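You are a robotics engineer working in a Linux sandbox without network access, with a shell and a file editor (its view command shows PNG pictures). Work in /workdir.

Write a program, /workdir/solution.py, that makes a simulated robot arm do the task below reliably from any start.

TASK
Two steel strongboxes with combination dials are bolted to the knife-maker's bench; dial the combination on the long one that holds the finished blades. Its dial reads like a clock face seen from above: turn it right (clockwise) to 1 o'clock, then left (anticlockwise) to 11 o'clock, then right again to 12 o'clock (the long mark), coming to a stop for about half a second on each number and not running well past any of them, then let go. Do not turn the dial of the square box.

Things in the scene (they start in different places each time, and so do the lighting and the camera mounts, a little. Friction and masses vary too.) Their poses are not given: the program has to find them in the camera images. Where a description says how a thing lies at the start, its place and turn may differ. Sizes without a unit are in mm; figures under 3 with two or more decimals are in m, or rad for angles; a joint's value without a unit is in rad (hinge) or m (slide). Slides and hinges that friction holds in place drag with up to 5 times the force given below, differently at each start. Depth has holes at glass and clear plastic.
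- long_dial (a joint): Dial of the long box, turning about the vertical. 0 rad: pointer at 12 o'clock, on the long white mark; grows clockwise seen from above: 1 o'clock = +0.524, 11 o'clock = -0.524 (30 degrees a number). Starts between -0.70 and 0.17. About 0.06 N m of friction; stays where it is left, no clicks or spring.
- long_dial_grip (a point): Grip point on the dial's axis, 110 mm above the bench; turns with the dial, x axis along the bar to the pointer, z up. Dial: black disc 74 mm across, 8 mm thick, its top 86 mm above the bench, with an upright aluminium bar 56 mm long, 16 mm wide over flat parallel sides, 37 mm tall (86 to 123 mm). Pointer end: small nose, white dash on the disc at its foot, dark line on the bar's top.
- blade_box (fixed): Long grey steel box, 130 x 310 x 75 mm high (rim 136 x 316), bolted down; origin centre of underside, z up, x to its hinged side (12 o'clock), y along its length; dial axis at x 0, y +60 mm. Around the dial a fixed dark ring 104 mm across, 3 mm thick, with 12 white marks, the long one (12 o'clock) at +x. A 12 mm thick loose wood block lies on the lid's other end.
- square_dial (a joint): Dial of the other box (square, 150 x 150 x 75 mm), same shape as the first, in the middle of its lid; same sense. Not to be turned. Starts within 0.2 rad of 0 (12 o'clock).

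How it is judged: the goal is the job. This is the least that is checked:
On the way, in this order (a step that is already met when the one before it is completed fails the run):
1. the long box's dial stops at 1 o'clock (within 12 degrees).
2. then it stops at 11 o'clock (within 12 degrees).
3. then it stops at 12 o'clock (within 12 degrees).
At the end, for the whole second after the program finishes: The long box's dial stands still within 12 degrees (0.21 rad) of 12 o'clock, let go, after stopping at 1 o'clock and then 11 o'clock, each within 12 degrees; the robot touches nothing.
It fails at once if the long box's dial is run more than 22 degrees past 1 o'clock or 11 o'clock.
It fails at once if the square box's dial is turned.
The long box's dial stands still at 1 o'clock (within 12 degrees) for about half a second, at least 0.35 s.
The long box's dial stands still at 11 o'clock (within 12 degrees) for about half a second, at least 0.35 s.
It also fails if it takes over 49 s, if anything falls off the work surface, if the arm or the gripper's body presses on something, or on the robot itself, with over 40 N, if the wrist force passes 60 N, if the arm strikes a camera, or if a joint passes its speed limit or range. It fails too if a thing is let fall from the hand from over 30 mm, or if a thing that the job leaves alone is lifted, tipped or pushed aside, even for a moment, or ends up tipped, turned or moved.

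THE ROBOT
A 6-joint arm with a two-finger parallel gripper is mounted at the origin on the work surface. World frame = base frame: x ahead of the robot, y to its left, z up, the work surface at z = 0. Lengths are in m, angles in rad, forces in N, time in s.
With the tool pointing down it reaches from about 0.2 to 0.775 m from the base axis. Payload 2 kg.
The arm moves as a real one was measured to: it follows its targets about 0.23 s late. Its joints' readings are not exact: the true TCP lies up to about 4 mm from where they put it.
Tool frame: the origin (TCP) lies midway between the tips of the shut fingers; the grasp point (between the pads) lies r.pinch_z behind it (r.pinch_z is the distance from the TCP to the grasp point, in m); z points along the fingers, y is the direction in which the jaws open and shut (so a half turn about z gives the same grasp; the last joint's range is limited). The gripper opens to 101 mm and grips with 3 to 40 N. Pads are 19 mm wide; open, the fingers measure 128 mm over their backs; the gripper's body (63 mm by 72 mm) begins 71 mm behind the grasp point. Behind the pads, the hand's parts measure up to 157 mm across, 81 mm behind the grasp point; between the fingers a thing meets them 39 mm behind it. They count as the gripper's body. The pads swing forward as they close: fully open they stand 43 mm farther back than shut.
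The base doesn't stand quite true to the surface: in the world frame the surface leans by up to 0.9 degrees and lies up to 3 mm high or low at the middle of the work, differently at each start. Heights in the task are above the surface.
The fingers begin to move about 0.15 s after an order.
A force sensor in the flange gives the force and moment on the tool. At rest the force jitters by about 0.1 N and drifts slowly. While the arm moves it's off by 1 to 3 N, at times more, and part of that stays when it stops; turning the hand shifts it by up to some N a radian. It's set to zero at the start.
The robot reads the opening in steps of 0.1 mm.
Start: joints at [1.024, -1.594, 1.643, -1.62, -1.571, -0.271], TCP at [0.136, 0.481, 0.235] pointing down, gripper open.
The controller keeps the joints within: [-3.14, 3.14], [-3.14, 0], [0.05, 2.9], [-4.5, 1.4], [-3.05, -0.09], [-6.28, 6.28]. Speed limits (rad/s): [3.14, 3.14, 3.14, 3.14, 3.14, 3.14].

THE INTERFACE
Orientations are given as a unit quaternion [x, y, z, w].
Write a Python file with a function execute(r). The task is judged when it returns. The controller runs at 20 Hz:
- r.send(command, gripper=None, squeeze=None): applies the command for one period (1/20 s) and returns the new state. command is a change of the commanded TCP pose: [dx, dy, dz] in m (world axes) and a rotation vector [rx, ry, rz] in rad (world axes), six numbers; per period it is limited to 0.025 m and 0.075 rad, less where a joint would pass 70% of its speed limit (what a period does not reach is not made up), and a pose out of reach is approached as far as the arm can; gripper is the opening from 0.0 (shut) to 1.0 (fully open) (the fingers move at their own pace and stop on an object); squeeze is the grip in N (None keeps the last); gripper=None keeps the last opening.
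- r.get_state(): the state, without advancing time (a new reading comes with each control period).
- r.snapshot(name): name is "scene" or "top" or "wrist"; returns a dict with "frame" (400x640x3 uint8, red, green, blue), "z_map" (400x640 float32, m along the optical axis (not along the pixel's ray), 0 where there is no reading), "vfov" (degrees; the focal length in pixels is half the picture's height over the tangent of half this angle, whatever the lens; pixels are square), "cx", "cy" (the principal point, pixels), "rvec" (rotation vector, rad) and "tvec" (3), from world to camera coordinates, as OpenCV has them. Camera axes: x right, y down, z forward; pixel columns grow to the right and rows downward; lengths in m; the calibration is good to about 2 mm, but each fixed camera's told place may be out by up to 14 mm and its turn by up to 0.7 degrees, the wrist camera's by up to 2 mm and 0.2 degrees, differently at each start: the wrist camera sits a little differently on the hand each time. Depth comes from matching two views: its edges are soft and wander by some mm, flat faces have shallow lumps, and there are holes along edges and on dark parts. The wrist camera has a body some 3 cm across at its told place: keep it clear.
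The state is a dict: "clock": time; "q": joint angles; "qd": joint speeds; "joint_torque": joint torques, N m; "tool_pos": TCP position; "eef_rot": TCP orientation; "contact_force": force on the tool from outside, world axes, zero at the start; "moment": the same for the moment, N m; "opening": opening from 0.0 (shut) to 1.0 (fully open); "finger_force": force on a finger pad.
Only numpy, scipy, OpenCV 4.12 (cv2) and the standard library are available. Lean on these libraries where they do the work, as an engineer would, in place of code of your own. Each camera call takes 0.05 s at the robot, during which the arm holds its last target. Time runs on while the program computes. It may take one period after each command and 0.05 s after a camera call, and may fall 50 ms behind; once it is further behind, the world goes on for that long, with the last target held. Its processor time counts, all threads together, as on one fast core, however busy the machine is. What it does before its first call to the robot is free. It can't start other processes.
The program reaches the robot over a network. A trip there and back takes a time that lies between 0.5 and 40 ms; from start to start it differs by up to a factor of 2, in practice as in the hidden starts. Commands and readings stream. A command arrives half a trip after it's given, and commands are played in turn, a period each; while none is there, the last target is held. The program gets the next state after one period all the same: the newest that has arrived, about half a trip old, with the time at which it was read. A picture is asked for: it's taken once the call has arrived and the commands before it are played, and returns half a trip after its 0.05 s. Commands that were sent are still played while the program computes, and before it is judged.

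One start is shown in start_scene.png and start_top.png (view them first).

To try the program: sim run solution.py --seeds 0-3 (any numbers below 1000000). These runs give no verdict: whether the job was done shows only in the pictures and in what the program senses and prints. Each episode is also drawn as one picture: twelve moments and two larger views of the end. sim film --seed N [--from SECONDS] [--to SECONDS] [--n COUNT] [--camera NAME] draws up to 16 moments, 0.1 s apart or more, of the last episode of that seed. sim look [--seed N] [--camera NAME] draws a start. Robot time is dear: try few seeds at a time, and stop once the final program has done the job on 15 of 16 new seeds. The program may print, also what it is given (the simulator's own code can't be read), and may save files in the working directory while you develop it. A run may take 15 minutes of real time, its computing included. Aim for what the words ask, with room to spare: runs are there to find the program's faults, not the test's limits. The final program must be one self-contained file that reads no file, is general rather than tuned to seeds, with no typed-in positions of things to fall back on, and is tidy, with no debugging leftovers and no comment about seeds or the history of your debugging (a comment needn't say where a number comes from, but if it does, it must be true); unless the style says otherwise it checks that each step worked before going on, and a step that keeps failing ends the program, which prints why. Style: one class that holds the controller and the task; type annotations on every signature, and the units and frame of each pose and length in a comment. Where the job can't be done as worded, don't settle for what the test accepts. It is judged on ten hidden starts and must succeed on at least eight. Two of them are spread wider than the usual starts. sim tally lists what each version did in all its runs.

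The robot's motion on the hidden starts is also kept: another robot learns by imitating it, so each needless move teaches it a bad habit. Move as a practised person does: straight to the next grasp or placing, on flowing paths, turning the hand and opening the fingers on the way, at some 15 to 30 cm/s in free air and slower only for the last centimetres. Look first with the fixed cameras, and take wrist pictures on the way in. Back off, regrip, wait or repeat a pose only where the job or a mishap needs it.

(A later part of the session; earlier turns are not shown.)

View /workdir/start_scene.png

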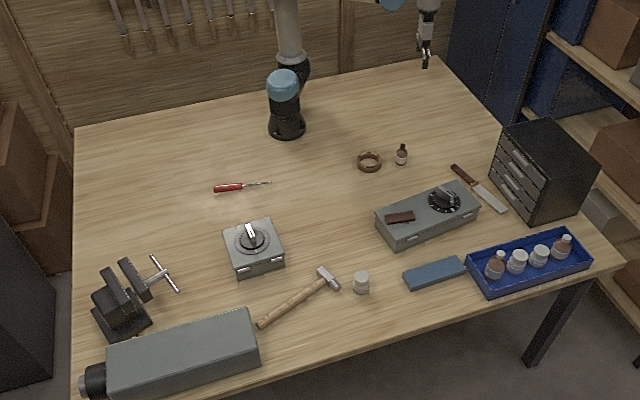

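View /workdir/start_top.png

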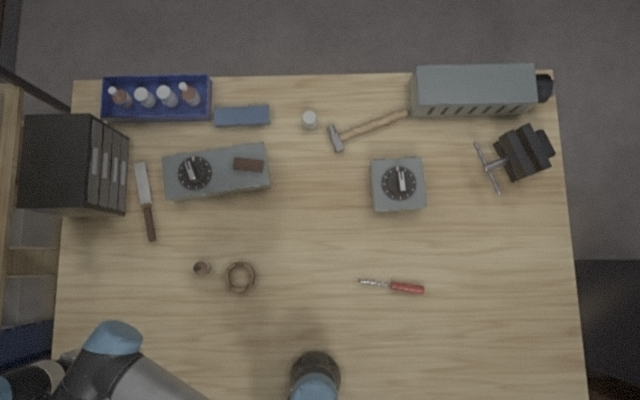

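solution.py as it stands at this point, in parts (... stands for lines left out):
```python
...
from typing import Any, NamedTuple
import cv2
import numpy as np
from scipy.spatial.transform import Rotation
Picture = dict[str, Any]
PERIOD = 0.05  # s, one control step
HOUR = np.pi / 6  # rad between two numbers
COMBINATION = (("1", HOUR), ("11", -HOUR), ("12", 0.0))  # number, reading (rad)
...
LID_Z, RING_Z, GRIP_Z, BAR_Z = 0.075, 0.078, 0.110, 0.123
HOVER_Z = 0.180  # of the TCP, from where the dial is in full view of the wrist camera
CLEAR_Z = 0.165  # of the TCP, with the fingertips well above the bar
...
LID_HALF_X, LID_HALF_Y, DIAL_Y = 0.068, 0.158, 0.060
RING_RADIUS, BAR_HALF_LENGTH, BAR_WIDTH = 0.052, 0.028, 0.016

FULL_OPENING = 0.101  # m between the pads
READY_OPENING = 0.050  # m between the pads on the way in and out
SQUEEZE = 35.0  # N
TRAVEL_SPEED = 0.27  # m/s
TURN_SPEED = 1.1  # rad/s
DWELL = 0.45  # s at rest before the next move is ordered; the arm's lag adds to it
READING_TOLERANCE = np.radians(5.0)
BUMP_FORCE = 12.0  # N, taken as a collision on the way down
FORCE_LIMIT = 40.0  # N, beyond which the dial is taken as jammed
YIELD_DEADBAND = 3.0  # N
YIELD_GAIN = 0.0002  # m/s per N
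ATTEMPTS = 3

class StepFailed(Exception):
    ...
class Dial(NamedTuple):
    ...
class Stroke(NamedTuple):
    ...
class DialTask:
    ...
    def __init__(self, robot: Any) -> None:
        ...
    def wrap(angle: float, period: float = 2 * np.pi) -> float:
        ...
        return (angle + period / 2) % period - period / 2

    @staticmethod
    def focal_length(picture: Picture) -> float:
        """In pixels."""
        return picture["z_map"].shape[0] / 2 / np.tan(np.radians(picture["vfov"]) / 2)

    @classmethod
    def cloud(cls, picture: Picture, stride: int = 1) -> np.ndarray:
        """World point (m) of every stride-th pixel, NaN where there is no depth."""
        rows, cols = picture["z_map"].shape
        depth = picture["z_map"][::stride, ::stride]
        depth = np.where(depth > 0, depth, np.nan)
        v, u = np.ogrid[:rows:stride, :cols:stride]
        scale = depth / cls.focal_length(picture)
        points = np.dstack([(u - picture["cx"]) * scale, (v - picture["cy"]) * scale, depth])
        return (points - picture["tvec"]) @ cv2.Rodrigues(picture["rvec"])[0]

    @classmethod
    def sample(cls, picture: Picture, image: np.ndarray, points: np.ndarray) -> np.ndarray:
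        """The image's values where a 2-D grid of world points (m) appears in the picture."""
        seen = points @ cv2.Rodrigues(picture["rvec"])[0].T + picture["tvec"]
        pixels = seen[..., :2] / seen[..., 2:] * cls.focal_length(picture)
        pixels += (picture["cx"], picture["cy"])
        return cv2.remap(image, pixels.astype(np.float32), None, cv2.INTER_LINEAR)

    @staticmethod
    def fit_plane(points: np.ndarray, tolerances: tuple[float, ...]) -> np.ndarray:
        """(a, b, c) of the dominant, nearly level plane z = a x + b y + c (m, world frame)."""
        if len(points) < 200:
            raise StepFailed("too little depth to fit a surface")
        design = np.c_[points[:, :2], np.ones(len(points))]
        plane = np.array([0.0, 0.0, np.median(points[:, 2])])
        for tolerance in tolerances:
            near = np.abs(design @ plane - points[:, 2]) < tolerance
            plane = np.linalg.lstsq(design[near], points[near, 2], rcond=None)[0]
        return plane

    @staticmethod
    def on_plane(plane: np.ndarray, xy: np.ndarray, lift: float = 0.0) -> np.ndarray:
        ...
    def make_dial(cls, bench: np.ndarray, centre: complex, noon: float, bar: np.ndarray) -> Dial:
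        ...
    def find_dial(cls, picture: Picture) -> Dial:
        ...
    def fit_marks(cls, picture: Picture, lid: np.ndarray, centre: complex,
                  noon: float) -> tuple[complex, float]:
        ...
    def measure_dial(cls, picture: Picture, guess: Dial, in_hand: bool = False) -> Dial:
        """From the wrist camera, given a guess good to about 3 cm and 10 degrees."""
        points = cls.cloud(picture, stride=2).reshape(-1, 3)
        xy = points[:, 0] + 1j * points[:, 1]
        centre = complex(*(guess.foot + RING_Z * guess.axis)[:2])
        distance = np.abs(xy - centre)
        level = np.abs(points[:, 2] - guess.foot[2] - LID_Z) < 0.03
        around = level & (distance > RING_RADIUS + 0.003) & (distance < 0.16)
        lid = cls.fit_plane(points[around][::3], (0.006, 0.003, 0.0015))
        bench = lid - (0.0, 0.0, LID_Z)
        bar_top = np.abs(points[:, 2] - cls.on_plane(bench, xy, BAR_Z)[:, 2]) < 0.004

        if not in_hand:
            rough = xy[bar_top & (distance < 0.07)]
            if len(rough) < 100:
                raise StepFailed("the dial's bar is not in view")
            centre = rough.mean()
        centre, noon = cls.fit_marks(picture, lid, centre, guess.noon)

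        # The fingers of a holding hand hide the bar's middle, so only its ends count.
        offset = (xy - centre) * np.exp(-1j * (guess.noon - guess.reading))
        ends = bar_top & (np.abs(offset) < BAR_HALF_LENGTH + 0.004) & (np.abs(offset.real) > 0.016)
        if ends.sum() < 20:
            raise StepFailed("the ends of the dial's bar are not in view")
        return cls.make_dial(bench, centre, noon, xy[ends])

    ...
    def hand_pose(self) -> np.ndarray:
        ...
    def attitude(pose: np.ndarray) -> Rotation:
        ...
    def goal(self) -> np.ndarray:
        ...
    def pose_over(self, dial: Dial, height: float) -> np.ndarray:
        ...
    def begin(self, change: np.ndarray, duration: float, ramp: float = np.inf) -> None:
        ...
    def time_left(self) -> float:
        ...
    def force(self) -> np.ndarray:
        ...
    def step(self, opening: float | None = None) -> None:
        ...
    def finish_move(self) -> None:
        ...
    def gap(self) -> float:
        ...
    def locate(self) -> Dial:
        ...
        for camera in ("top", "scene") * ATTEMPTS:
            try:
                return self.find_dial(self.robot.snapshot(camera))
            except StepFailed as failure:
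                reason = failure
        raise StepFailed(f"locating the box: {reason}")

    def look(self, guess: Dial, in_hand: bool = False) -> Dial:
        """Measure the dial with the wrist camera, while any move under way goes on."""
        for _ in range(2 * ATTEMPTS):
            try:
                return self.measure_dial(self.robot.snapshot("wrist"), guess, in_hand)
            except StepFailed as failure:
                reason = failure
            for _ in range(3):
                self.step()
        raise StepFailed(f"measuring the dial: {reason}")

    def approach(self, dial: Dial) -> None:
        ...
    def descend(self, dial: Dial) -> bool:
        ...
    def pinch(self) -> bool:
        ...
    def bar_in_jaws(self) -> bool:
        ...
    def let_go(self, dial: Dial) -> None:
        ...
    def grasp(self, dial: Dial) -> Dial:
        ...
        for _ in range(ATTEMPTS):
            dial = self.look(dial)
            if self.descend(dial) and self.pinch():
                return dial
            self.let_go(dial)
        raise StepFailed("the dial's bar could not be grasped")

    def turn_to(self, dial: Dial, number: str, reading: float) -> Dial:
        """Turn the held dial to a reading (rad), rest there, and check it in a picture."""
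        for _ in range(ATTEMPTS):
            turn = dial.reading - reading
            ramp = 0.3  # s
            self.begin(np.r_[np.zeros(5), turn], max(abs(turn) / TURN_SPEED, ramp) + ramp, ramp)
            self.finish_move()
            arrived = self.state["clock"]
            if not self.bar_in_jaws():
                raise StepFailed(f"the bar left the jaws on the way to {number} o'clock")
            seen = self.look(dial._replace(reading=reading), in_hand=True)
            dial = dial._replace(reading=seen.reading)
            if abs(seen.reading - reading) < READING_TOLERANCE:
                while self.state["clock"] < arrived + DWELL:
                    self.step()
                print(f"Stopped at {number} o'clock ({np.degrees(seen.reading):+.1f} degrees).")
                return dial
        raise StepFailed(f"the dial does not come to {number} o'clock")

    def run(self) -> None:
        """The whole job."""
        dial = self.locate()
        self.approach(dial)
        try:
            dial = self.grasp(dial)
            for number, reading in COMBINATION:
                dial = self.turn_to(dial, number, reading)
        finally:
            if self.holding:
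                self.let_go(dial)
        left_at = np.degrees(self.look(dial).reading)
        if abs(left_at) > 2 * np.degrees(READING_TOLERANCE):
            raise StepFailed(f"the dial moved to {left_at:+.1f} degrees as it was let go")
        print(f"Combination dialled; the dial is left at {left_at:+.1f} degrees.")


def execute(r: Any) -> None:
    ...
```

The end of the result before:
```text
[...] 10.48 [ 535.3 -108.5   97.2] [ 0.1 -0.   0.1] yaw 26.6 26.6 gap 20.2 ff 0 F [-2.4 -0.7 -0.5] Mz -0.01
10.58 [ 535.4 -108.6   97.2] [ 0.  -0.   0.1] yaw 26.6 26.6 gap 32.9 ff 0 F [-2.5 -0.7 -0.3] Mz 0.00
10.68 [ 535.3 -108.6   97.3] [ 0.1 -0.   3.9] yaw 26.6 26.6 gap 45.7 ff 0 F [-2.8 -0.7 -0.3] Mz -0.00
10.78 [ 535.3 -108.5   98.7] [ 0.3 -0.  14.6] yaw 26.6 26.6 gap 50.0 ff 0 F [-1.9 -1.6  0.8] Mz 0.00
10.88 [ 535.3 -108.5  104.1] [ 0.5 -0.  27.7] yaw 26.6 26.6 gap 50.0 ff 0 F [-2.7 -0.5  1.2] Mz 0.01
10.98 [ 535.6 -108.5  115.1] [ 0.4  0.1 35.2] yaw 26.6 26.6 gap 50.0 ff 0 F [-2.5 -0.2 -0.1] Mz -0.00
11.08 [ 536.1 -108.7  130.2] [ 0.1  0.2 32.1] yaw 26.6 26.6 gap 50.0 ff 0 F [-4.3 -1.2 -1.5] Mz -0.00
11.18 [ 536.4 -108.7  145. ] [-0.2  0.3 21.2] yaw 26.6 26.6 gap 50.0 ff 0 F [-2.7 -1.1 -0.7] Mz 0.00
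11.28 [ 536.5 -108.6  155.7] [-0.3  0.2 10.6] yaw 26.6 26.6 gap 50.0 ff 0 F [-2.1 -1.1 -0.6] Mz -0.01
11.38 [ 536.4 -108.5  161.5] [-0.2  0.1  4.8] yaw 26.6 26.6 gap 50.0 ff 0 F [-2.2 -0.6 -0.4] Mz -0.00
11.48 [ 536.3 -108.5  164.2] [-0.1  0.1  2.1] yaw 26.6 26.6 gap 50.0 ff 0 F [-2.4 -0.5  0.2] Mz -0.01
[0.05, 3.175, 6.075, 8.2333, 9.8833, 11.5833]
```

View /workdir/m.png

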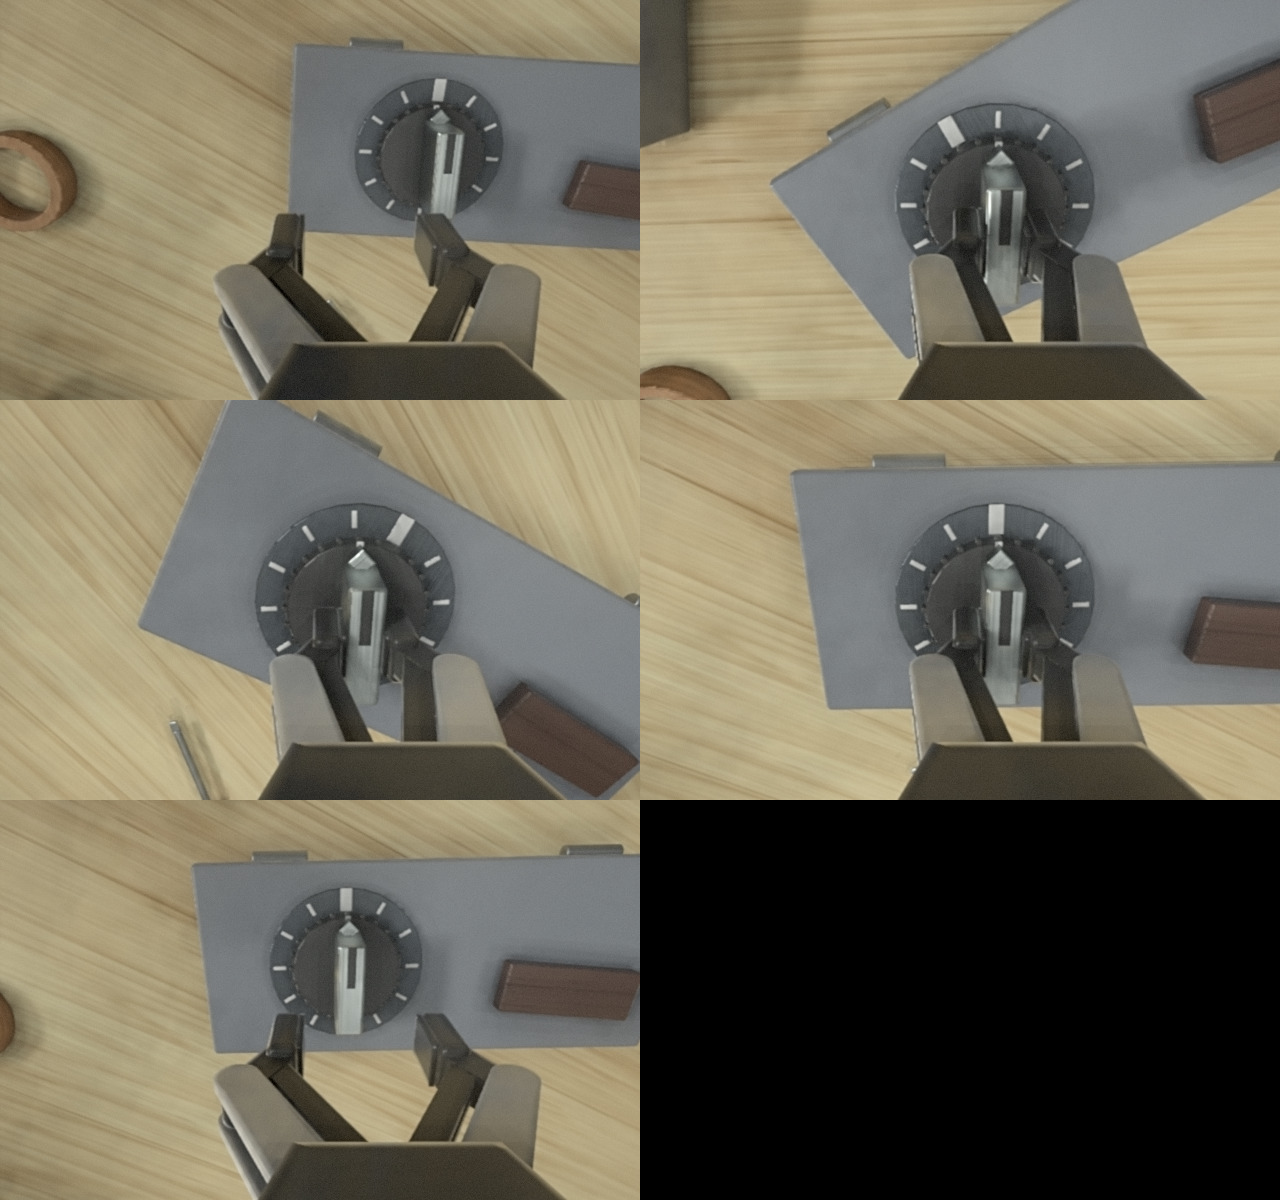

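```bash
cd /workdir; cat > t2.py <<'E'
import pickle,glob,time,numpy as np
from solution import *
T=DialTask;rows=[]
for f in sorted(glob.glob('data/r*')):
    d=pickle.load(open(f,'rb'));g=T.find_dial(d['pics'][0][1]);row=[]
    for i,(n,s,st) in enumerate(d['pics'][1:]):
        A=Rotation.from_quat(st['eef_rot']).as_matrix();y=np.arctan2(A[1,0],A[0,0])
        m=T.measure_dial(s,g._replace(reading=g.noon-y),0<i<4)
        if i==0:g=m
        top=m.foot+BAR_Z*m.axis;grey=cv2.cvtColor(s['frame'],cv2.COLOR_RGB2GRAY).astype('f4')
        rd=m.reading+np.radians(np.arange(-15,15.1,.25))
        a,b=np.meshgrid(np.arange(.008,.0241,.002),np.arange(-.006,.00601,.0005));w=np.clip((abs(b)-.0026)/.001,-1,1).ravel();w-=w.mean()
        xy=complex(*top[:2])+np.exp(1j*(m.noon-rd))[:,None]*(a+1j*b).ravel()
        v=T.sample(s,grey,np.stack([xy.real,xy.imag,0*xy.real+top[2]],-1));v-=v.mean(1,keepdims=True);sc=v@w/np.linalg.norm(v,axis=1)/np.linalg.norm(w)
        print(f"noon {np.degrees(m.noon):.1f} hand {np.degrees(m.noon-y):.1f} depth {np.degrees(m.reading):.1f} line {np.degrees(rd[sc.argmax()]):.1f} {sc.max():.2f}",(m.foot*1e3).round(1),np.degrees(m.axis[:2]).round(2))
        a,b=np.meshgrid(np.arange(.04,-.04,-.00025),np.arange(.03,-.03,-.00025),indexing='ij');xy=complex(*top[:2])+np.exp(1j*(m.noon-rd[sc.argmax()]))*(a+1j*b)
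        im=T.sample(s,s['frame'],np.stack([xy.real,xy.imag,0*xy.real+top[2]],-1))[...,::-1].copy();im[::4,120]=(0,0,255);im[160,::4]=(0,0,255);row.append(im)
    rows.append(np.hstack(row))
cv2.imwrite('m.png',np.vstack(rows))
E
python3 t2.py
```

View /workdir/m.png

View /workdir/pics/film_11_4.png

```text
noon -5.3 hand -18.8 depth -15.7 line -15.9 0.97 [570.4 374.9   0.7] [0.4  0.06]
noon -5.3 hand 29.8 depth 26.1 line 28.8 0.95 [5.706e+02 3.759e+02 5.000e-01] [0.38 0.03]
noon -5.3 hand -25.9 depth -28.6 line -26.1 0.95 [570.3 374.7   0.6] [0.43 0.06]
noon -5.3 hand 2.5 depth -0.6 line 2.1 0.97 [5.702e+02 3.753e+02 5.000e-01] [0.43 0.06]
noon -5.3 hand 2.7 depth 2.0 line 2.5 0.98 [570.3 375.4   0.6] [0.44 0.05]
noon 27.6 hand -2.8 depth -5.8 line -4.1 0.98 [ 533.3 -107.6    1.3] [0.67 0.15]
noon 27.6 hand 29.8 depth 28.0 line 31.0 0.82 [ 533.7 -106.     1. ] [0.65 0.11]
noon 27.6 hand -27.8 depth -29.0 line -26.5 0.95 [ 533.3 -108.7    1. ] [0.67 0.16]
noon 27.7 hand 1.0 depth -1.1 line 1.4 0.95 [ 533.3 -107.4    1. ] [0.66 0.14]
noon 27.6 hand 1.1 depth 0.5 line 1.7 0.97 [ 533.3 -107.2    1.1] [0.63 0.13]
```

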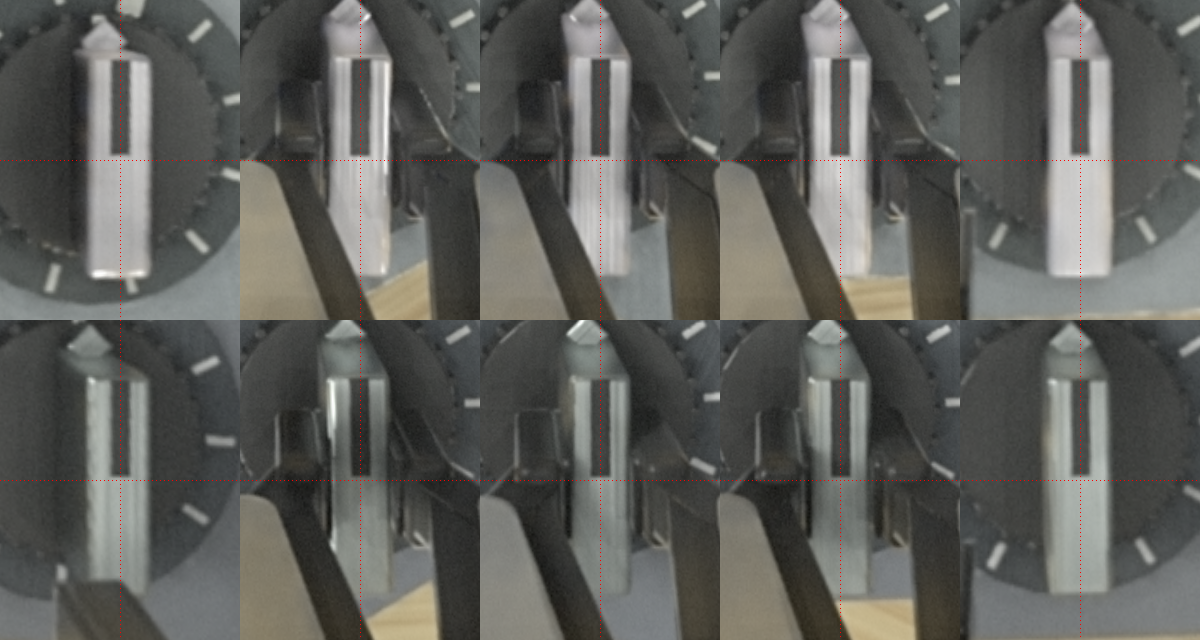

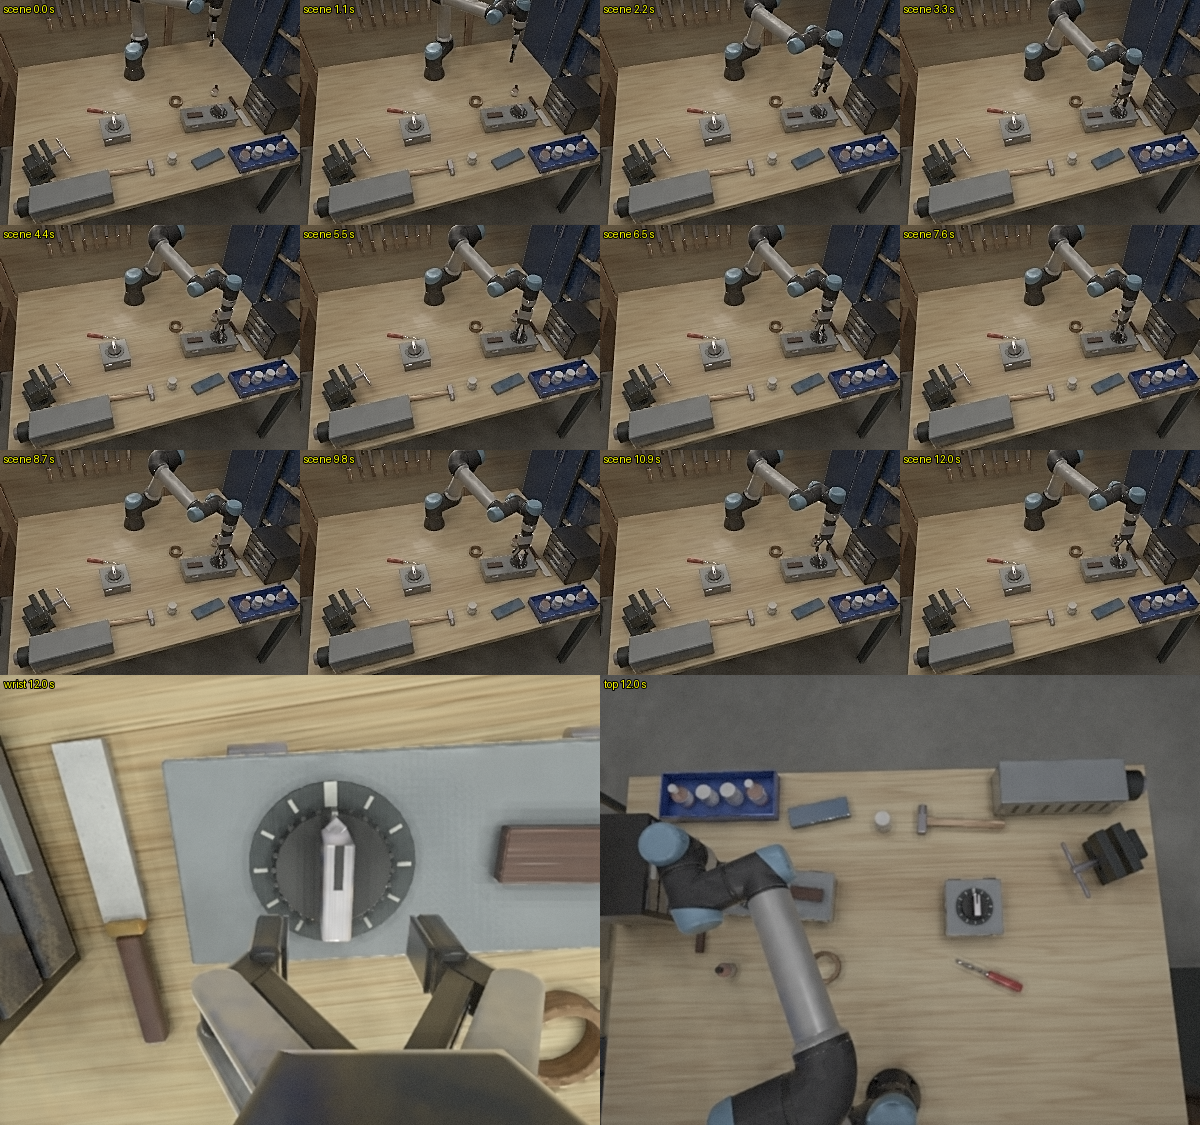

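```bash
cd /workdir; python3 - <<'E'
s=open('solution.py').read()
def rep(a,b):
    global s
    assert s.count(a)==1,a
    s=s.replace(a,b)
rep('''    @classmethod
    def measure_dial(''','''    @classmethod
    def fit_pointer(cls, picture: Picture, dial: Dial) -> Dial:
        """Refine the reading on the dark line on the bar's top, if the line stands out."""
        readings = dial.reading + np.radians(np.arange(-15.0, 15.1, 0.25))
        # A patch over the line and its bright flanks, m from the axis, dial frame.
        along, across = np.mgrid[0.008:0.0241:0.002, -0.006:0.0061:0.0005].reshape(2, -1)
        pattern = np.clip((np.abs(across) - 0.0026) / 0.001, -1.0, 1.0).astype(np.float32)
        patches = np.exp(1j * (dial.noon - readings))[:, None] * (along + 1j * across)
        points = dial.foot + BAR_Z * dial.axis + cls.on_plane(np.zeros(3), patches)
        grey = cv2.cvtColor(picture["frame"], cv2.COLOR_RGB2GRAY).astype(np.float32)
        found = cls.sample(picture, grey, points)
        scores = cv2.matchTemplate(found, pattern[None], cv2.TM_CCOEFF_NORMED)
        return dial._replace(reading=readings[scores.argmax()]) if scores.max() > 0.7 else dial

    @classmethod
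    def measure_dial(''')
rep("return cls.make_dial(bench, centre, noon, xy[ends])","return cls.fit_pointer(picture, cls.make_dial(bench, centre, noon, xy[ends]))")
rep("def look(self, guess: Dial, in_hand: bool = False) -> Dial:","def look(self, guess: Dial) -> Dial:")
rep('''self.robot.snapshot("wrist"), guess, in_hand)''','''self.robot.snapshot("wrist"), guess)''')
a=s.index("    def turn_to(");b=s.index("    def run(")
s=s[:a]+'''    def held_reading(self, dial: Dial) -> float:
        """The held dial's reading (rad): as pictured, or else as the jaws on the bar give it."""
        if not self.bar_in_jaws():
            raise StepFailed("the bar has left the jaws")
        by_hand = self.wrap(dial.noon + self.grasp_turn - self.hand_pose()[5])
        picture = self.robot.snapshot("wrist")
        try:
            return self.measure_dial(picture, dial._replace(reading=by_hand), in_hand=True).reading
        except StepFailed as failure:
            print(f"Reading the dial by the hand's turn alone: {failure}.")
            return by_hand

    def turn_to(self, dial: Dial, number: str, reading: float) -> None:
        """Turn the held dial to a reading (rad) and rest there, checking it meanwhile."""
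        turn = self.wrap(dial.noon - reading + self.grasp_turn - self.pose[5])
        ramp = 0.3  # s
        for _ in range(ATTEMPTS):
            self.begin(np.r_[np.zeros(5), turn], max(abs(turn) / TURN_SPEED, ramp) + ramp, ramp)
            self.finish_move()
            arrived = self.state["clock"]
            seen = self.held_reading(dial)
            turn = seen - reading
            if abs(turn) < READING_TOLERANCE:
                while self.state["clock"] < arrived + DWELL:
                    self.step()
                print(f"Stopped at {number} o'clock ({np.degrees(seen):+.1f} degrees).")
                return
            if abs(turn) > HOUR / 2:
                break
        raise StepFailed(f"the dial stands {np.degrees(turn):+.0f} degrees off {number} o'clock")

'''+s[b:]
rep("dial = self.turn_to(dial, number, reading)","self.turn_to(dial, number, reading)")
rep("self.look(dial).reading)","self.look(dial._replace(reading=COMBINATION[-1][1])).reading)")
rep("READING_TOLERANCE = np.radians(5.0)","READING_TOLERANCE = np.radians(6.0)")
rep("if abs(left_at) > 2 * np.degrees(READING_TOLERANCE):","if abs(left_at) > np.degrees(READING_TOLERANCE):")
open('solution.py','w').write(s)
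E
cat > t3.py <<'E'
import pickle,glob,sys,numpy as np
from solution import *
T=DialTask
for f in sorted(glob.glob('data/r*'))[-int(sys.argv[1]):]:
    d=pickle.load(open(f,'rb'));g=T.find_dial(d['pics'][0][1]);g0=g;o=[]
    for i,(n,s,st) in enumerate(d['pics'][1:]):
        A=Rotation.from_quat(st['eef_rot']).as_matrix();y=np.arctan2(A[1,0],A[0,0])
        try: m=T.measure_dial(s,g._replace(reading=g.noon-y) if i else g,0<i<4)
        except StepFailed as e: o.append(str(e));continue
        if i==0:g=m
        o.append(f"{np.degrees(m.noon-y):.1f}/{np.degrees(m.reading):.1f}")
    L=[s for s,c,_ in d['log']];t=np.array([s['clock'] for s in L]);w=np.array([s['qd'][5] for s in L]);h=np.array([s['finger_force']>10 for s in L])
    Y=np.unwrap([np.arctan2(*Rotation.from_quat(s['eef_rot']).as_matrix()[[1,0],0]) for s in L]);w=np.abs(np.diff(Y)/np.diff(t));still=(w<.02)&h[1:]
    e=np.flatnonzero(np.diff(np.r_[0,still,0]));dw=[round(t[b]-t[a],2) for a,b in e.reshape(-1,2) if t[b]-t[a]>.25]
    print(f[-8:],(g.foot[:2]*1e3).round(),f"toperr {np.linalg.norm(g.foot[:2]-g0.foot[:2])*1e3:.0f} noon {np.degrees(g.noon):.0f}/{np.degrees(g0.noon):.0f}",o,'dwell',[float(x) for x in dw],f"Mz {np.median([abs(s['moment'][2]) for s in L if s['finger_force']>10]):.2f}")
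E
python3 t3.py 2; cat solution.py hook.py > dbg.py; sim run dbg.py --seeds 10-13; python3 t3.py 4
```

```text
6278.pkl [570. 375.] toperr 9 noon -5/-6 ['-18.8/-15.9', '29.8/28.8', '-25.9/-26.1', '2.5/2.1', '2.7/2.5'] dwell [0.5, 0.5, 0.5] Mz 0.06
1954.pkl [ 533. -108.] toperr 21 noon 28/28 ['-2.8/-4.0', '29.8/31.0', '-27.8/-26.5', '1.0/1.4', '1.1/1.7'] dwell [0.55, 0.5, 0.5] Mz 0.27
seed 10: ran (12.37 s, 0.06 s of it while the program computed)
  peaks (forces smoothed over 0.04 s; joint_speed as a share of its limit): {'wrist_N': 11.05, 'joint_speed': 0.33}
  printed:
    Stopped at 1 o'clock (+29.0 degrees).
    Stopped at 11 o'clock (-29.4 degrees).
    Stopped at 12 o'clock (-0.4 degrees).
    Combination dialled; the dial is left at -0.0 degrees.
    /workdir/data/r1799216720805876262.pkl
seed 11: ran (11.43 s, 0.06 s of it while the program computed)
  peaks (forces smoothed over 0.04 s; joint_speed as a share of its limit): {'wrist_N': 14.44, 'joint_speed': 0.34}
  printed:
    Stopped at 1 o'clock (+29.8 degrees).
    Stopped at 11 o'clock (-29.3 degrees).
    Stopped at 12 o'clock (+0.1 degrees).
    Combination dialled; the dial is left at +0.1 degrees.
    /workdir/data/r1799216719706455108.pkl
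seed 12: ran (13.37 s, 0.05 s of it while the program computed)
  peaks (forces smoothed over 0.04 s; joint_speed as a share of its limit): {'wrist_N': 5.32, 'joint_speed': 0.33}
  printed:
    Stopped at 1 o'clock (+29.4 degrees).
    Stopped at 11 o'clock (-28.6 degrees).
    Stopped at 12 o'clock (-0.3 degrees).
    Combination dialled; the dial is left at +0.1 degrees.
    /workdir/data/r1799216718455341752.pkl
seed 13: ran (12.93 s, 0.07 s of it while the program computed)
  peaks (forces smoothed over 0.04 s; joint_speed as a share of its limit): {'wrist_N': 13.84, 'joint_speed': 0.33}
  printed:
    Stopped at 1 o'clock (+29.9 degrees).
    Stopped at 11 o'clock (-28.8 degrees).
    Stopped at 12 o'clock (+0.4 degrees).
    Combination dialled; the dial is left at -0.3 degrees.
    /workdir/data/r1799216719639354622.pkl
seed 10 drawn, picture: /workdir/pics/film_15_10.png
seed 11 drawn, picture: /workdir/pics/film_15_11.png
seed 12 drawn, picture: /workdir/pics/film_15_12.png
seed 13 drawn, picture: /workdir/pics/film_15_13.png
4 run
1752.pkl [ 635. -262.] toperr 15 noon -31/-30 ['2.8/6.5', '29.8/29.4', '-29.8/-28.6', '-0.1/-0.3', '0.0/0.1'] dwell [0.55, 0.5, 0.5] Mz 0.10
4622.pkl [ 465. -230.] toperr 15 noon 1/2 ['5.5/9.4', '29.8/29.9', '-29.8/-28.8', '-0.1/0.4', '0.0/-0.3'] dwell [0.5, 0.5, 0.5] Mz 0.18
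5108.pkl [420. 374.] toperr 20 noon -6/-4 ['-17.8/-10.9', '30.2/29.8', '-29.2/-29.3', '0.3/0.1', '0.4/0.1'] dwell [0.5, 0.5, 0.5] Mz 0.19
6262.pkl [542. 230.] toperr 7 noon -6/-6 ['-27.5/-24.3', '29.8/29.0', '-29.7/-29.4', '-0.2/-0.4', '0.0/-0.0'] dwell [0.5, 0.5, 0.5] Mz 0.09
```

```bash
cd /workdir; cat > t4.py <<'E'
import pickle,glob,numpy as np
from solution import *
T=DialTask;rng=np.random.default_rng(0);E=[];fail=0
for f in sorted(glob.glob('data/r*')):
    d=pickle.load(open(f,'rb'));s=d['pics'][1][1];m=T.measure_dial(s,T.find_dial(d['pics'][0][1]))
    for k in range(40):
        a=rng.uniform(0,6.3);r=rng.uniform(.02,.035)
        g=m._replace(foot=m.foot+[r*np.cos(a),r*np.sin(a),rng.uniform(-.02,.02)],noon=m.noon+rng.uniform(-.12,.12),reading=m.reading+rng.uniform(-.2,.2))
        s2=dict(s);s2['frame']=np.clip(s['frame']*rng.uniform(.3,1.8)*np.linspace(rng.uniform(.5,1),rng.uniform(.5,1),640)[None,:,None]+rng.normal(0,4,s['frame'].shape),0,255).astype('u1')
        try: q=T.measure_dial(s2,g);E.append([np.linalg.norm(q.foot-m.foot)*1e3,np.degrees(abs(q.noon-m.noon)),np.degrees(abs(q.reading-m.reading))])
        except StepFailed as e: fail+=1;print(e)
print(len(E),fail,np.max(E,0),np.percentile(E,95,axis=0))
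for f in sorted(glob.glob('data/g*')):
    d=pickle.load(open(f,'rb'));a,b=T.find_dial(d['top']),T.find_dial(d['scene']);print(((a.foot-b.foot)*1e3).round(),np.degrees([a.noon-b.noon,a.reading-b.reading]).round())
E
python3 t4.py
```

```text
240 0 [0.31362072 0.10629211 0.45604382] [0.15050115 0.03686686 0.29156478]
[-9. -7. 16.] [ 0. -8.]
[  3.   1. -24.] [-2. -9.]
[-25.  14.   1.] [-2. -5.]
[ 12. -10.   7.] [ 0. -2.]
[ -6.  10. -14.] [-2. -5.]
[-15.   1.  -3.] [ 0. -7.]
```

```bash
cd /workdir; sed -i 's/- LID_Z) < 0.03$/- LID_Z) < 0.04/' solution.py; grep -n "level =" solution.py; python3 t4.py | head -1; sim run solution.py --seeds 100-107
```

```text
222:        level = np.abs(points[:, 2] - guess.foot[2] - LID_Z) < 0.04
240 0 [0.26605132 0.10928634 0.55362034] [0.17237855 0.03651771 0.2988065 ]
seed 100: ran (12.37 s)
  peaks (forces smoothed over 0.04 s; joint_speed as a share of its limit): {'wrist_N': 10.46, 'joint_speed': 0.33}
  printed:
    Stopped at 1 o'clock (+28.8 degrees).
    Stopped at 11 o'clock (-29.3 degrees).
    Stopped at 12 o'clock (-0.4 degrees).
    Combination dialled; the dial is left at -0.2 degrees.
seed 101: ran (13.02 s)
  peaks (forces smoothed over 0.04 s; joint_speed as a share of its limit): {'wrist_N': 9.71, 'joint_speed': 0.33}
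  printed:
    Stopped at 1 o'clock (+29.2 degrees).
    Stopped at 11 o'clock (-29.5 degrees).
    Stopped at 12 o'clock (-0.5 degrees).
    Combination dialled; the dial is left at -0.3 degrees.
seed 102: ran (12.62 s)
  peaks (forces smoothed over 0.04 s; joint_speed as a share of its limit): {'wrist_N': 5.55, 'joint_speed': 0.33}
  printed:
    Stopped at 1 o'clock (+29.4 degrees).
    Stopped at 11 o'clock (-29.4 degrees).
    Stopped at 12 o'clock (-1.4 degrees).
    Combination dialled; the dial is left at -0.5 degrees.
seed 103: ran (13.47 s)
  peaks (forces smoothed over 0.04 s; joint_speed as a share of its limit): {'wrist_N': 12.12, 'joint_speed': 0.34}
  printed:
    Stopped at 1 o'clock (+29.6 degrees).
    Stopped at 11 o'clock (-28.8 degrees).
    Stopped at 12 o'clock (+0.3 degrees).
    Combination dialled; the dial is left at -0.4 degrees.
seed 104: ran (12.22 s)
  peaks (forces smoothed over 0.04 s; joint_speed as a share of its limit): {'wrist_N': 10.42, 'joint_speed': 0.33}
  printed:
    Stopped at 1 o'clock (+29.1 degrees).
    Stopped at 11 o'clock (-29.5 degrees).
    Stopped at 12 o'clock (-0.4 degrees).
    Combination dialled; the dial is left at -0.0 degrees.
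seed 105: ran (12.42 s)
  peaks (forces smoothed over 0.04 s; joint_speed as a share of its limit): {'wrist_N': 16.41, 'joint_speed': 0.35}
  printed:
    Stopped at 1 o'clock (+28.9 degrees).
    Stopped at 11 o'clock (-29.0 degrees).
    Stopped at 12 o'clock (-0.4 degrees).
    Combination dialled; the dial is left at -0.2 degrees.
seed 106: ran (13.87 s)
  peaks (forces smoothed over 0.04 s; joint_speed as a share of its limit): {'wrist_N': 8.73, 'joint_speed': 0.34}
  printed:
    Stopped at 1 o'clock (+29.6 degrees).
    Stopped at 11 o'clock (-28.7 degrees).
    Stopped at 12 o'clock (+0.0 degrees).
    Combination dialled; the dial is left at -0.1 degrees.
seed 107: ran (11.62 s)
  peaks (forces smoothed over 0.04 s; joint_speed as a share of its limit): {'wrist_N': 7.06, 'joint_speed': 0.33}
  printed:
    Stopped at 1 o'clock (+28.3 degrees).
    Stopped at 11 o'clock (-29.5 degrees).
    Stopped at 12 o'clock (+0.0 degrees).
    Combination dialled; the dial is left at +0.0 degrees.
seed 100 drawn, picture: /workdir/pics/film_23_100.png
seed 101 drawn, picture: /workdir/pics/film_23_101.png
seed 102 drawn, picture: /workdir/pics/film_23_102.png
seed 103 drawn, picture: /workdir/pics/film_23_103.png
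seed 104 drawn, picture: /workdir/pics/film_23_104.png
seed 105 drawn, picture: /workdir/pics/film_23_105.png
seed 106 drawn, picture: /workdir/pics/film_23_106.png
seed 107 drawn, picture: /workdir/pics/film_23_107.png
8 run
```

```bash
cd /workdir; sim run solution.py --seeds 108-115 | grep -v drawn; python3 -c "
import cv2,glob,numpy as np
I=[cv2.resize(cv2.imread(glob.glob(f'pics/film_*_{s}.png')[0])[675:],(800,300),interpolation=cv2.INTER_AREA) for s in range(100,116)]
for k in (0,1): cv2.imwrite(f'e{k}.png',np.vstack([np.hstack(I[i:i+2]) for i in range(8*k,8*k+8,2)]))"; sim tally
```

View /workdir/e0.png

View /workdir/e1.png

```text
seed 108: ran (11.87 s)
  peaks (forces smoothed over 0.04 s; joint_speed as a share of its limit): {'wrist_N': 11.43, 'joint_speed': 0.33}
  printed:
    Stopped at 1 o'clock (+29.8 degrees).
    Stopped at 11 o'clock (-29.8 degrees).
    Stopped at 12 o'clock (-0.6 degrees).
    Combination dialled; the dial is left at -0.2 degrees.
seed 109: ran (13.87 s)
  peaks (forces smoothed over 0.04 s; joint_speed as a share of its limit): {'wrist_N': 24.57, 'joint_speed': 0.34}
  printed:
    Stopped at 1 o'clock (+29.6 degrees).
    Stopped at 11 o'clock (-28.8 degrees).
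    Stopped at 12 o'clock (-0.0 degrees).
    Combination dialled; the dial is left at +0.2 degrees.
seed 110: ran (13.22 s)
  peaks (forces smoothed over 0.04 s; joint_speed as a share of its limit): {'wrist_N': 9.07, 'joint_speed': 0.33}
  printed:
    Stopped at 1 o'clock (+29.0 degrees).
    Stopped at 11 o'clock (-29.4 degrees).
    Stopped at 12 o'clock (-0.6 degrees).
    Combination dialled; the dial is left at -0.3 degrees.
seed 111: ran (11.52 s)
  peaks (forces smoothed over 0.04 s; joint_speed as a share of its limit): {'wrist_N': 8.71, 'joint_speed': 0.33}
  printed:
    Stopped at 1 o'clock (+28.9 degrees).
    Stopped at 11 o'clock (-29.1 degrees).
    Stopped at 12 o'clock (-0.4 degrees).
    Combination dialled; the dial is left at -0.2 degrees.
seed 112: ran (11.82 s)
  peaks (forces smoothed over 0.04 s; joint_speed as a share of its limit): {'wrist_N': 17.29, 'joint_speed': 0.35}
  printed:
    Stopped at 1 o'clock (+29.0 degrees).
    Stopped at 11 o'clock (-29.1 degrees).
    Stopped at 12 o'clock (-0.3 degrees).
    Combination dialled; the dial is left at +0.2 degrees.
seed 113: ran (12.37 s)
  peaks (forces smoothed over 0.04 s; joint_speed as a share of its limit): {'wrist_N': 7.79, 'joint_speed': 0.34}
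  printed:
    Stopped at 1 o'clock (+29.4 degrees).
    Stopped at 11 o'clock (-28.9 degrees).
    Stopped at 12 o'clock (-0.2 degrees).
    Combination dialled; the dial is left at -0.1 degrees.
seed 114: ran (13.62 s)
  peaks (forces smoothed over 0.04 s; joint_speed as a share of its limit): {'wrist_N': 10.67, 'joint_speed': 0.34}
  printed:
    Stopped at 1 o'clock (+30.0 degrees).
    Stopped at 11 o'clock (-28.7 degrees).
    Stopped at 12 o'clock (+0.5 degrees).
    Combination dialled; the dial is left at -0.4 degrees.
seed 115: ran (13.66 s)
  peaks (forces smoothed over 0.04 s; joint_speed as a share of its limit): {'wrist_N': 5.61, 'joint_speed': 0.34}
  printed:
    Stopped at 1 o'clock (+29.4 degrees).
    Stopped at 11 o'clock (-28.9 degrees).
    Stopped at 12 o'clock (-0.5 degrees).
    Combination dialled; the dial is left at -0.2 degrees.
8 run
version 1, grab.py: 6 runs, on seeds 1-6; peak wrist force 0 N, highest fall 0 mm, largest shift of a thing to be left alone 0 mm
version 2, proto.py: 3 runs, on seeds 1,4-5; peak wrist force 1 N, highest fall 0 mm, largest shift of a thing to be left alone 0 mm
version 3, dbg.py: 2 runs, on seeds 1,4; peak wrist force 12 N, highest fall 0 mm, largest shift of a thing to be left alone 0 mm
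version 4, dbg.py: 4 runs, on seeds 10-13; peak wrist force 14 N, highest fall 0 mm, largest shift of a thing to be left alone 0 mm
version 5, solution.py as it stands: 16 runs, on seeds 100-115; peak wrist force 25 N, highest fall 0 mm, largest shift of a thing to be left alone 0 mm
```

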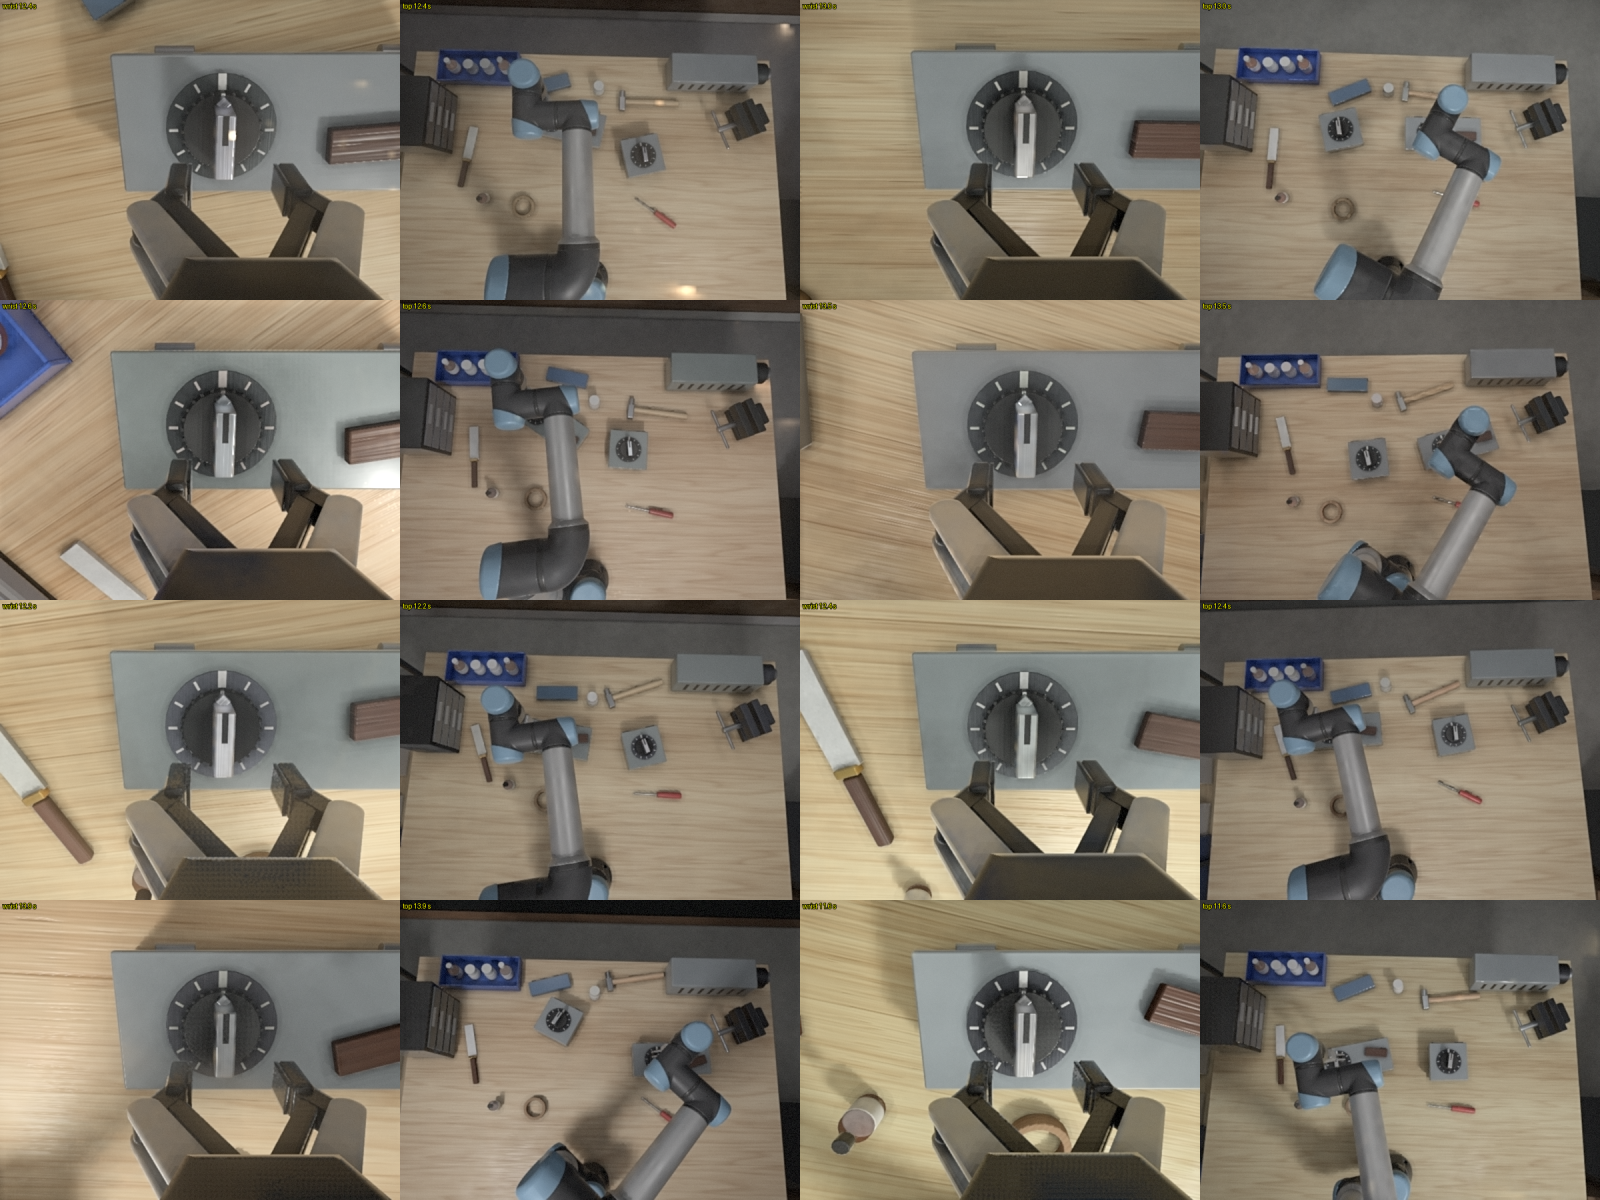

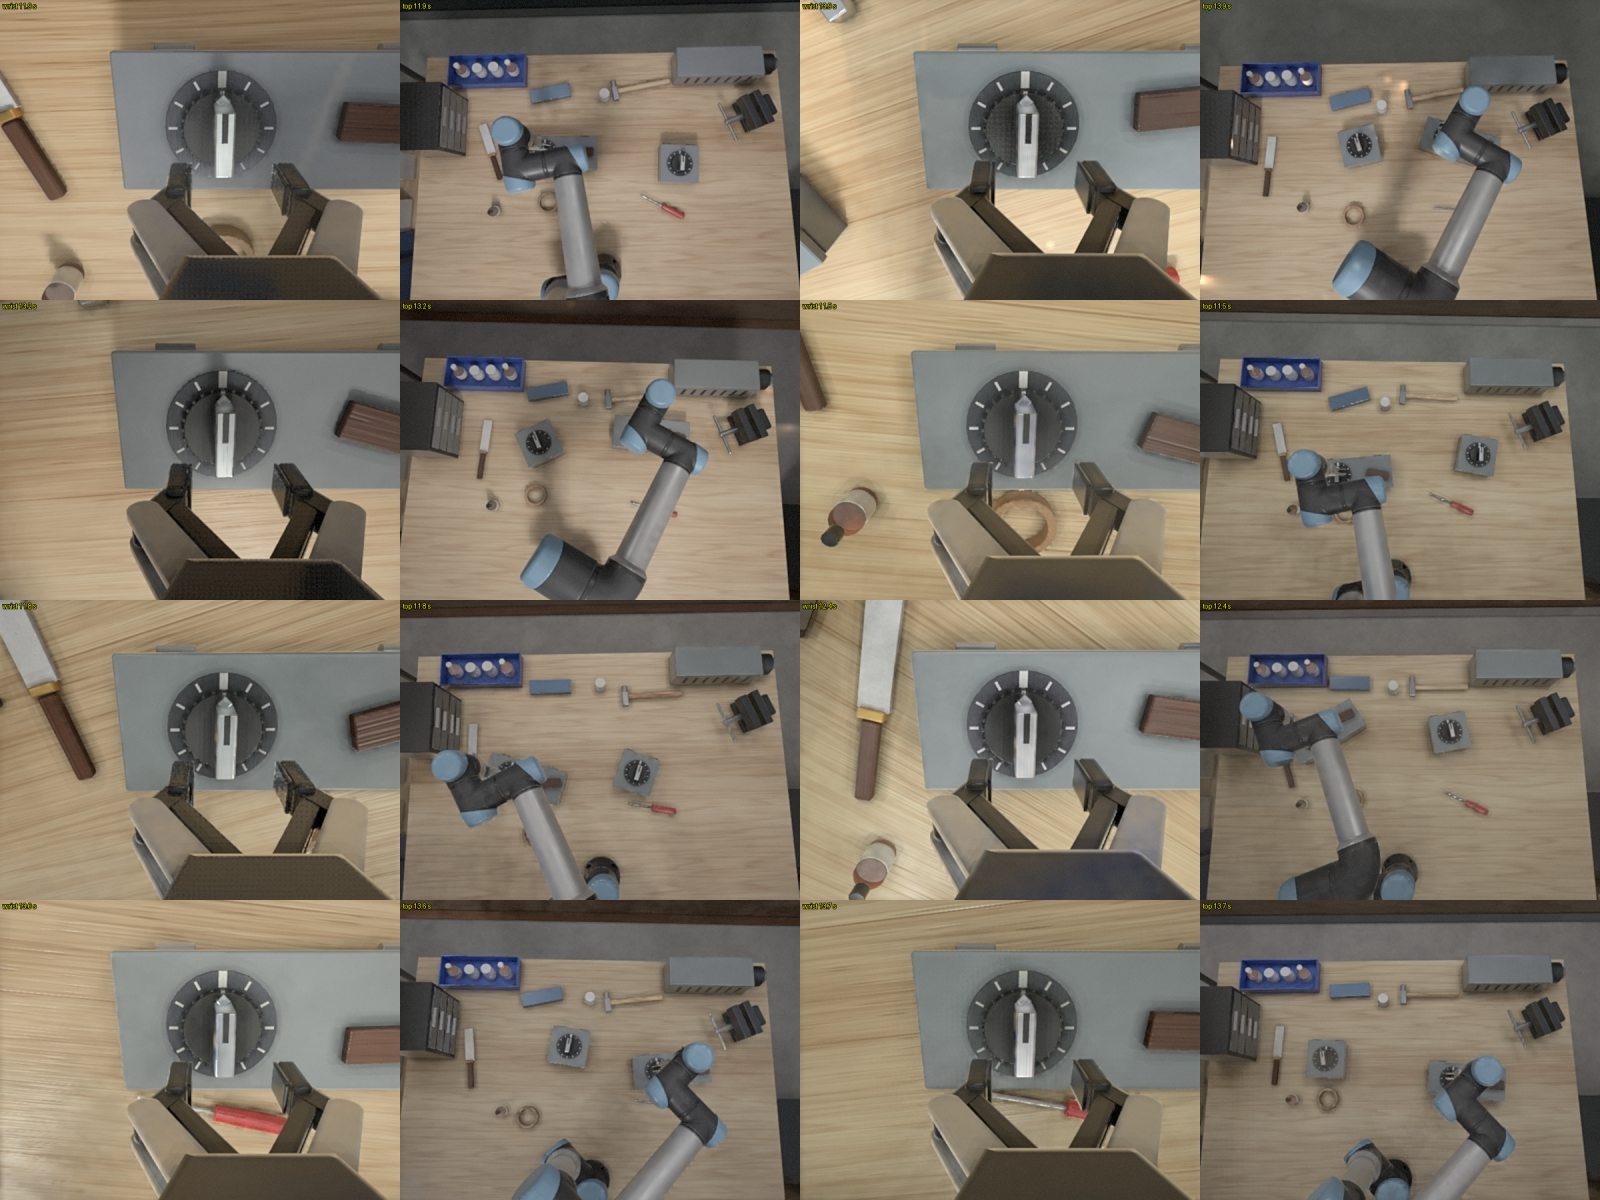

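```bash
cd /workdir; sim film --seed 109 --from 3.6 --to 11.1 --n 16 --camera wrist; cp "$(ls -t pics/*.png | head -1)" m.png; rm -f dbg.py; awk 'length>100' solution.py; grep -n -i "seed\|pickle\|open(" solution.py
```

View /workdir/m.png

```text
picture: /workdir/pics/part_0_109.png
```

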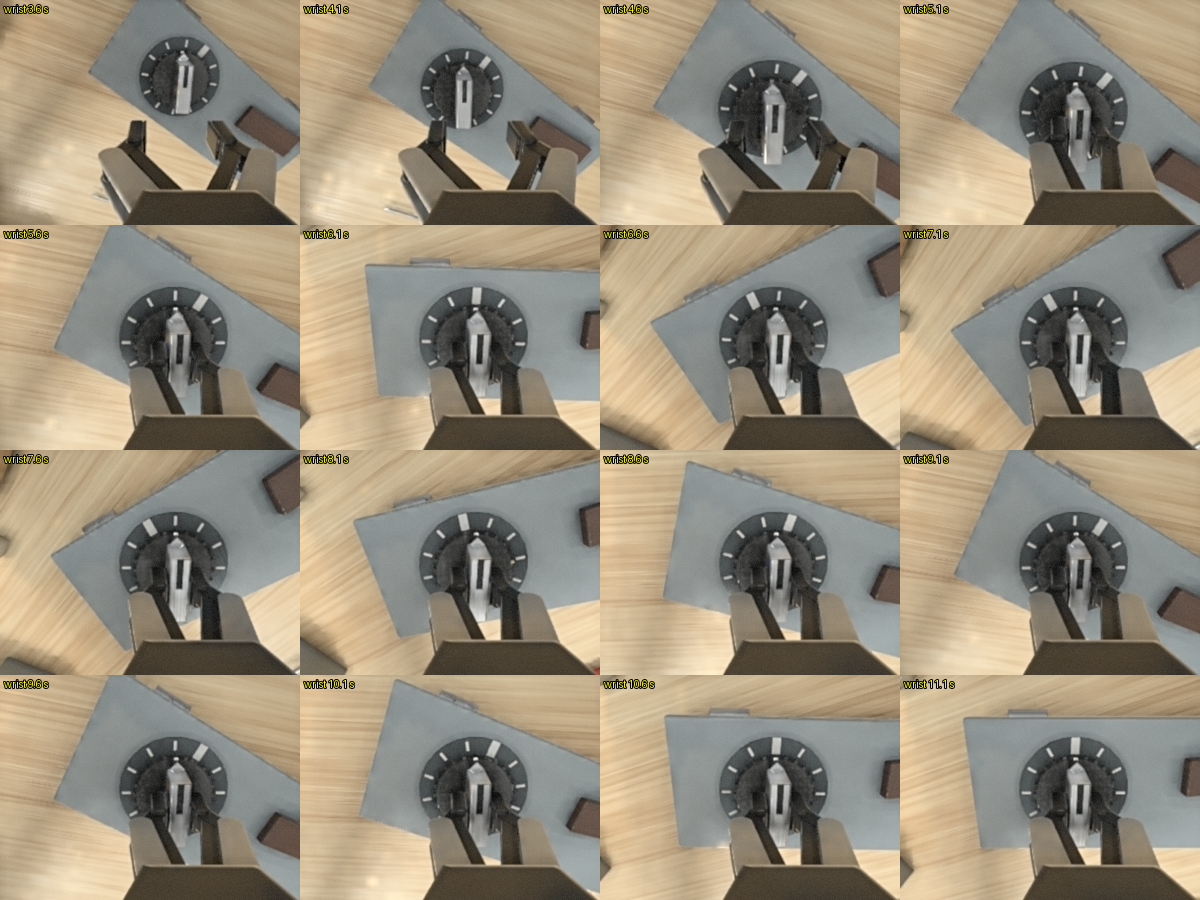

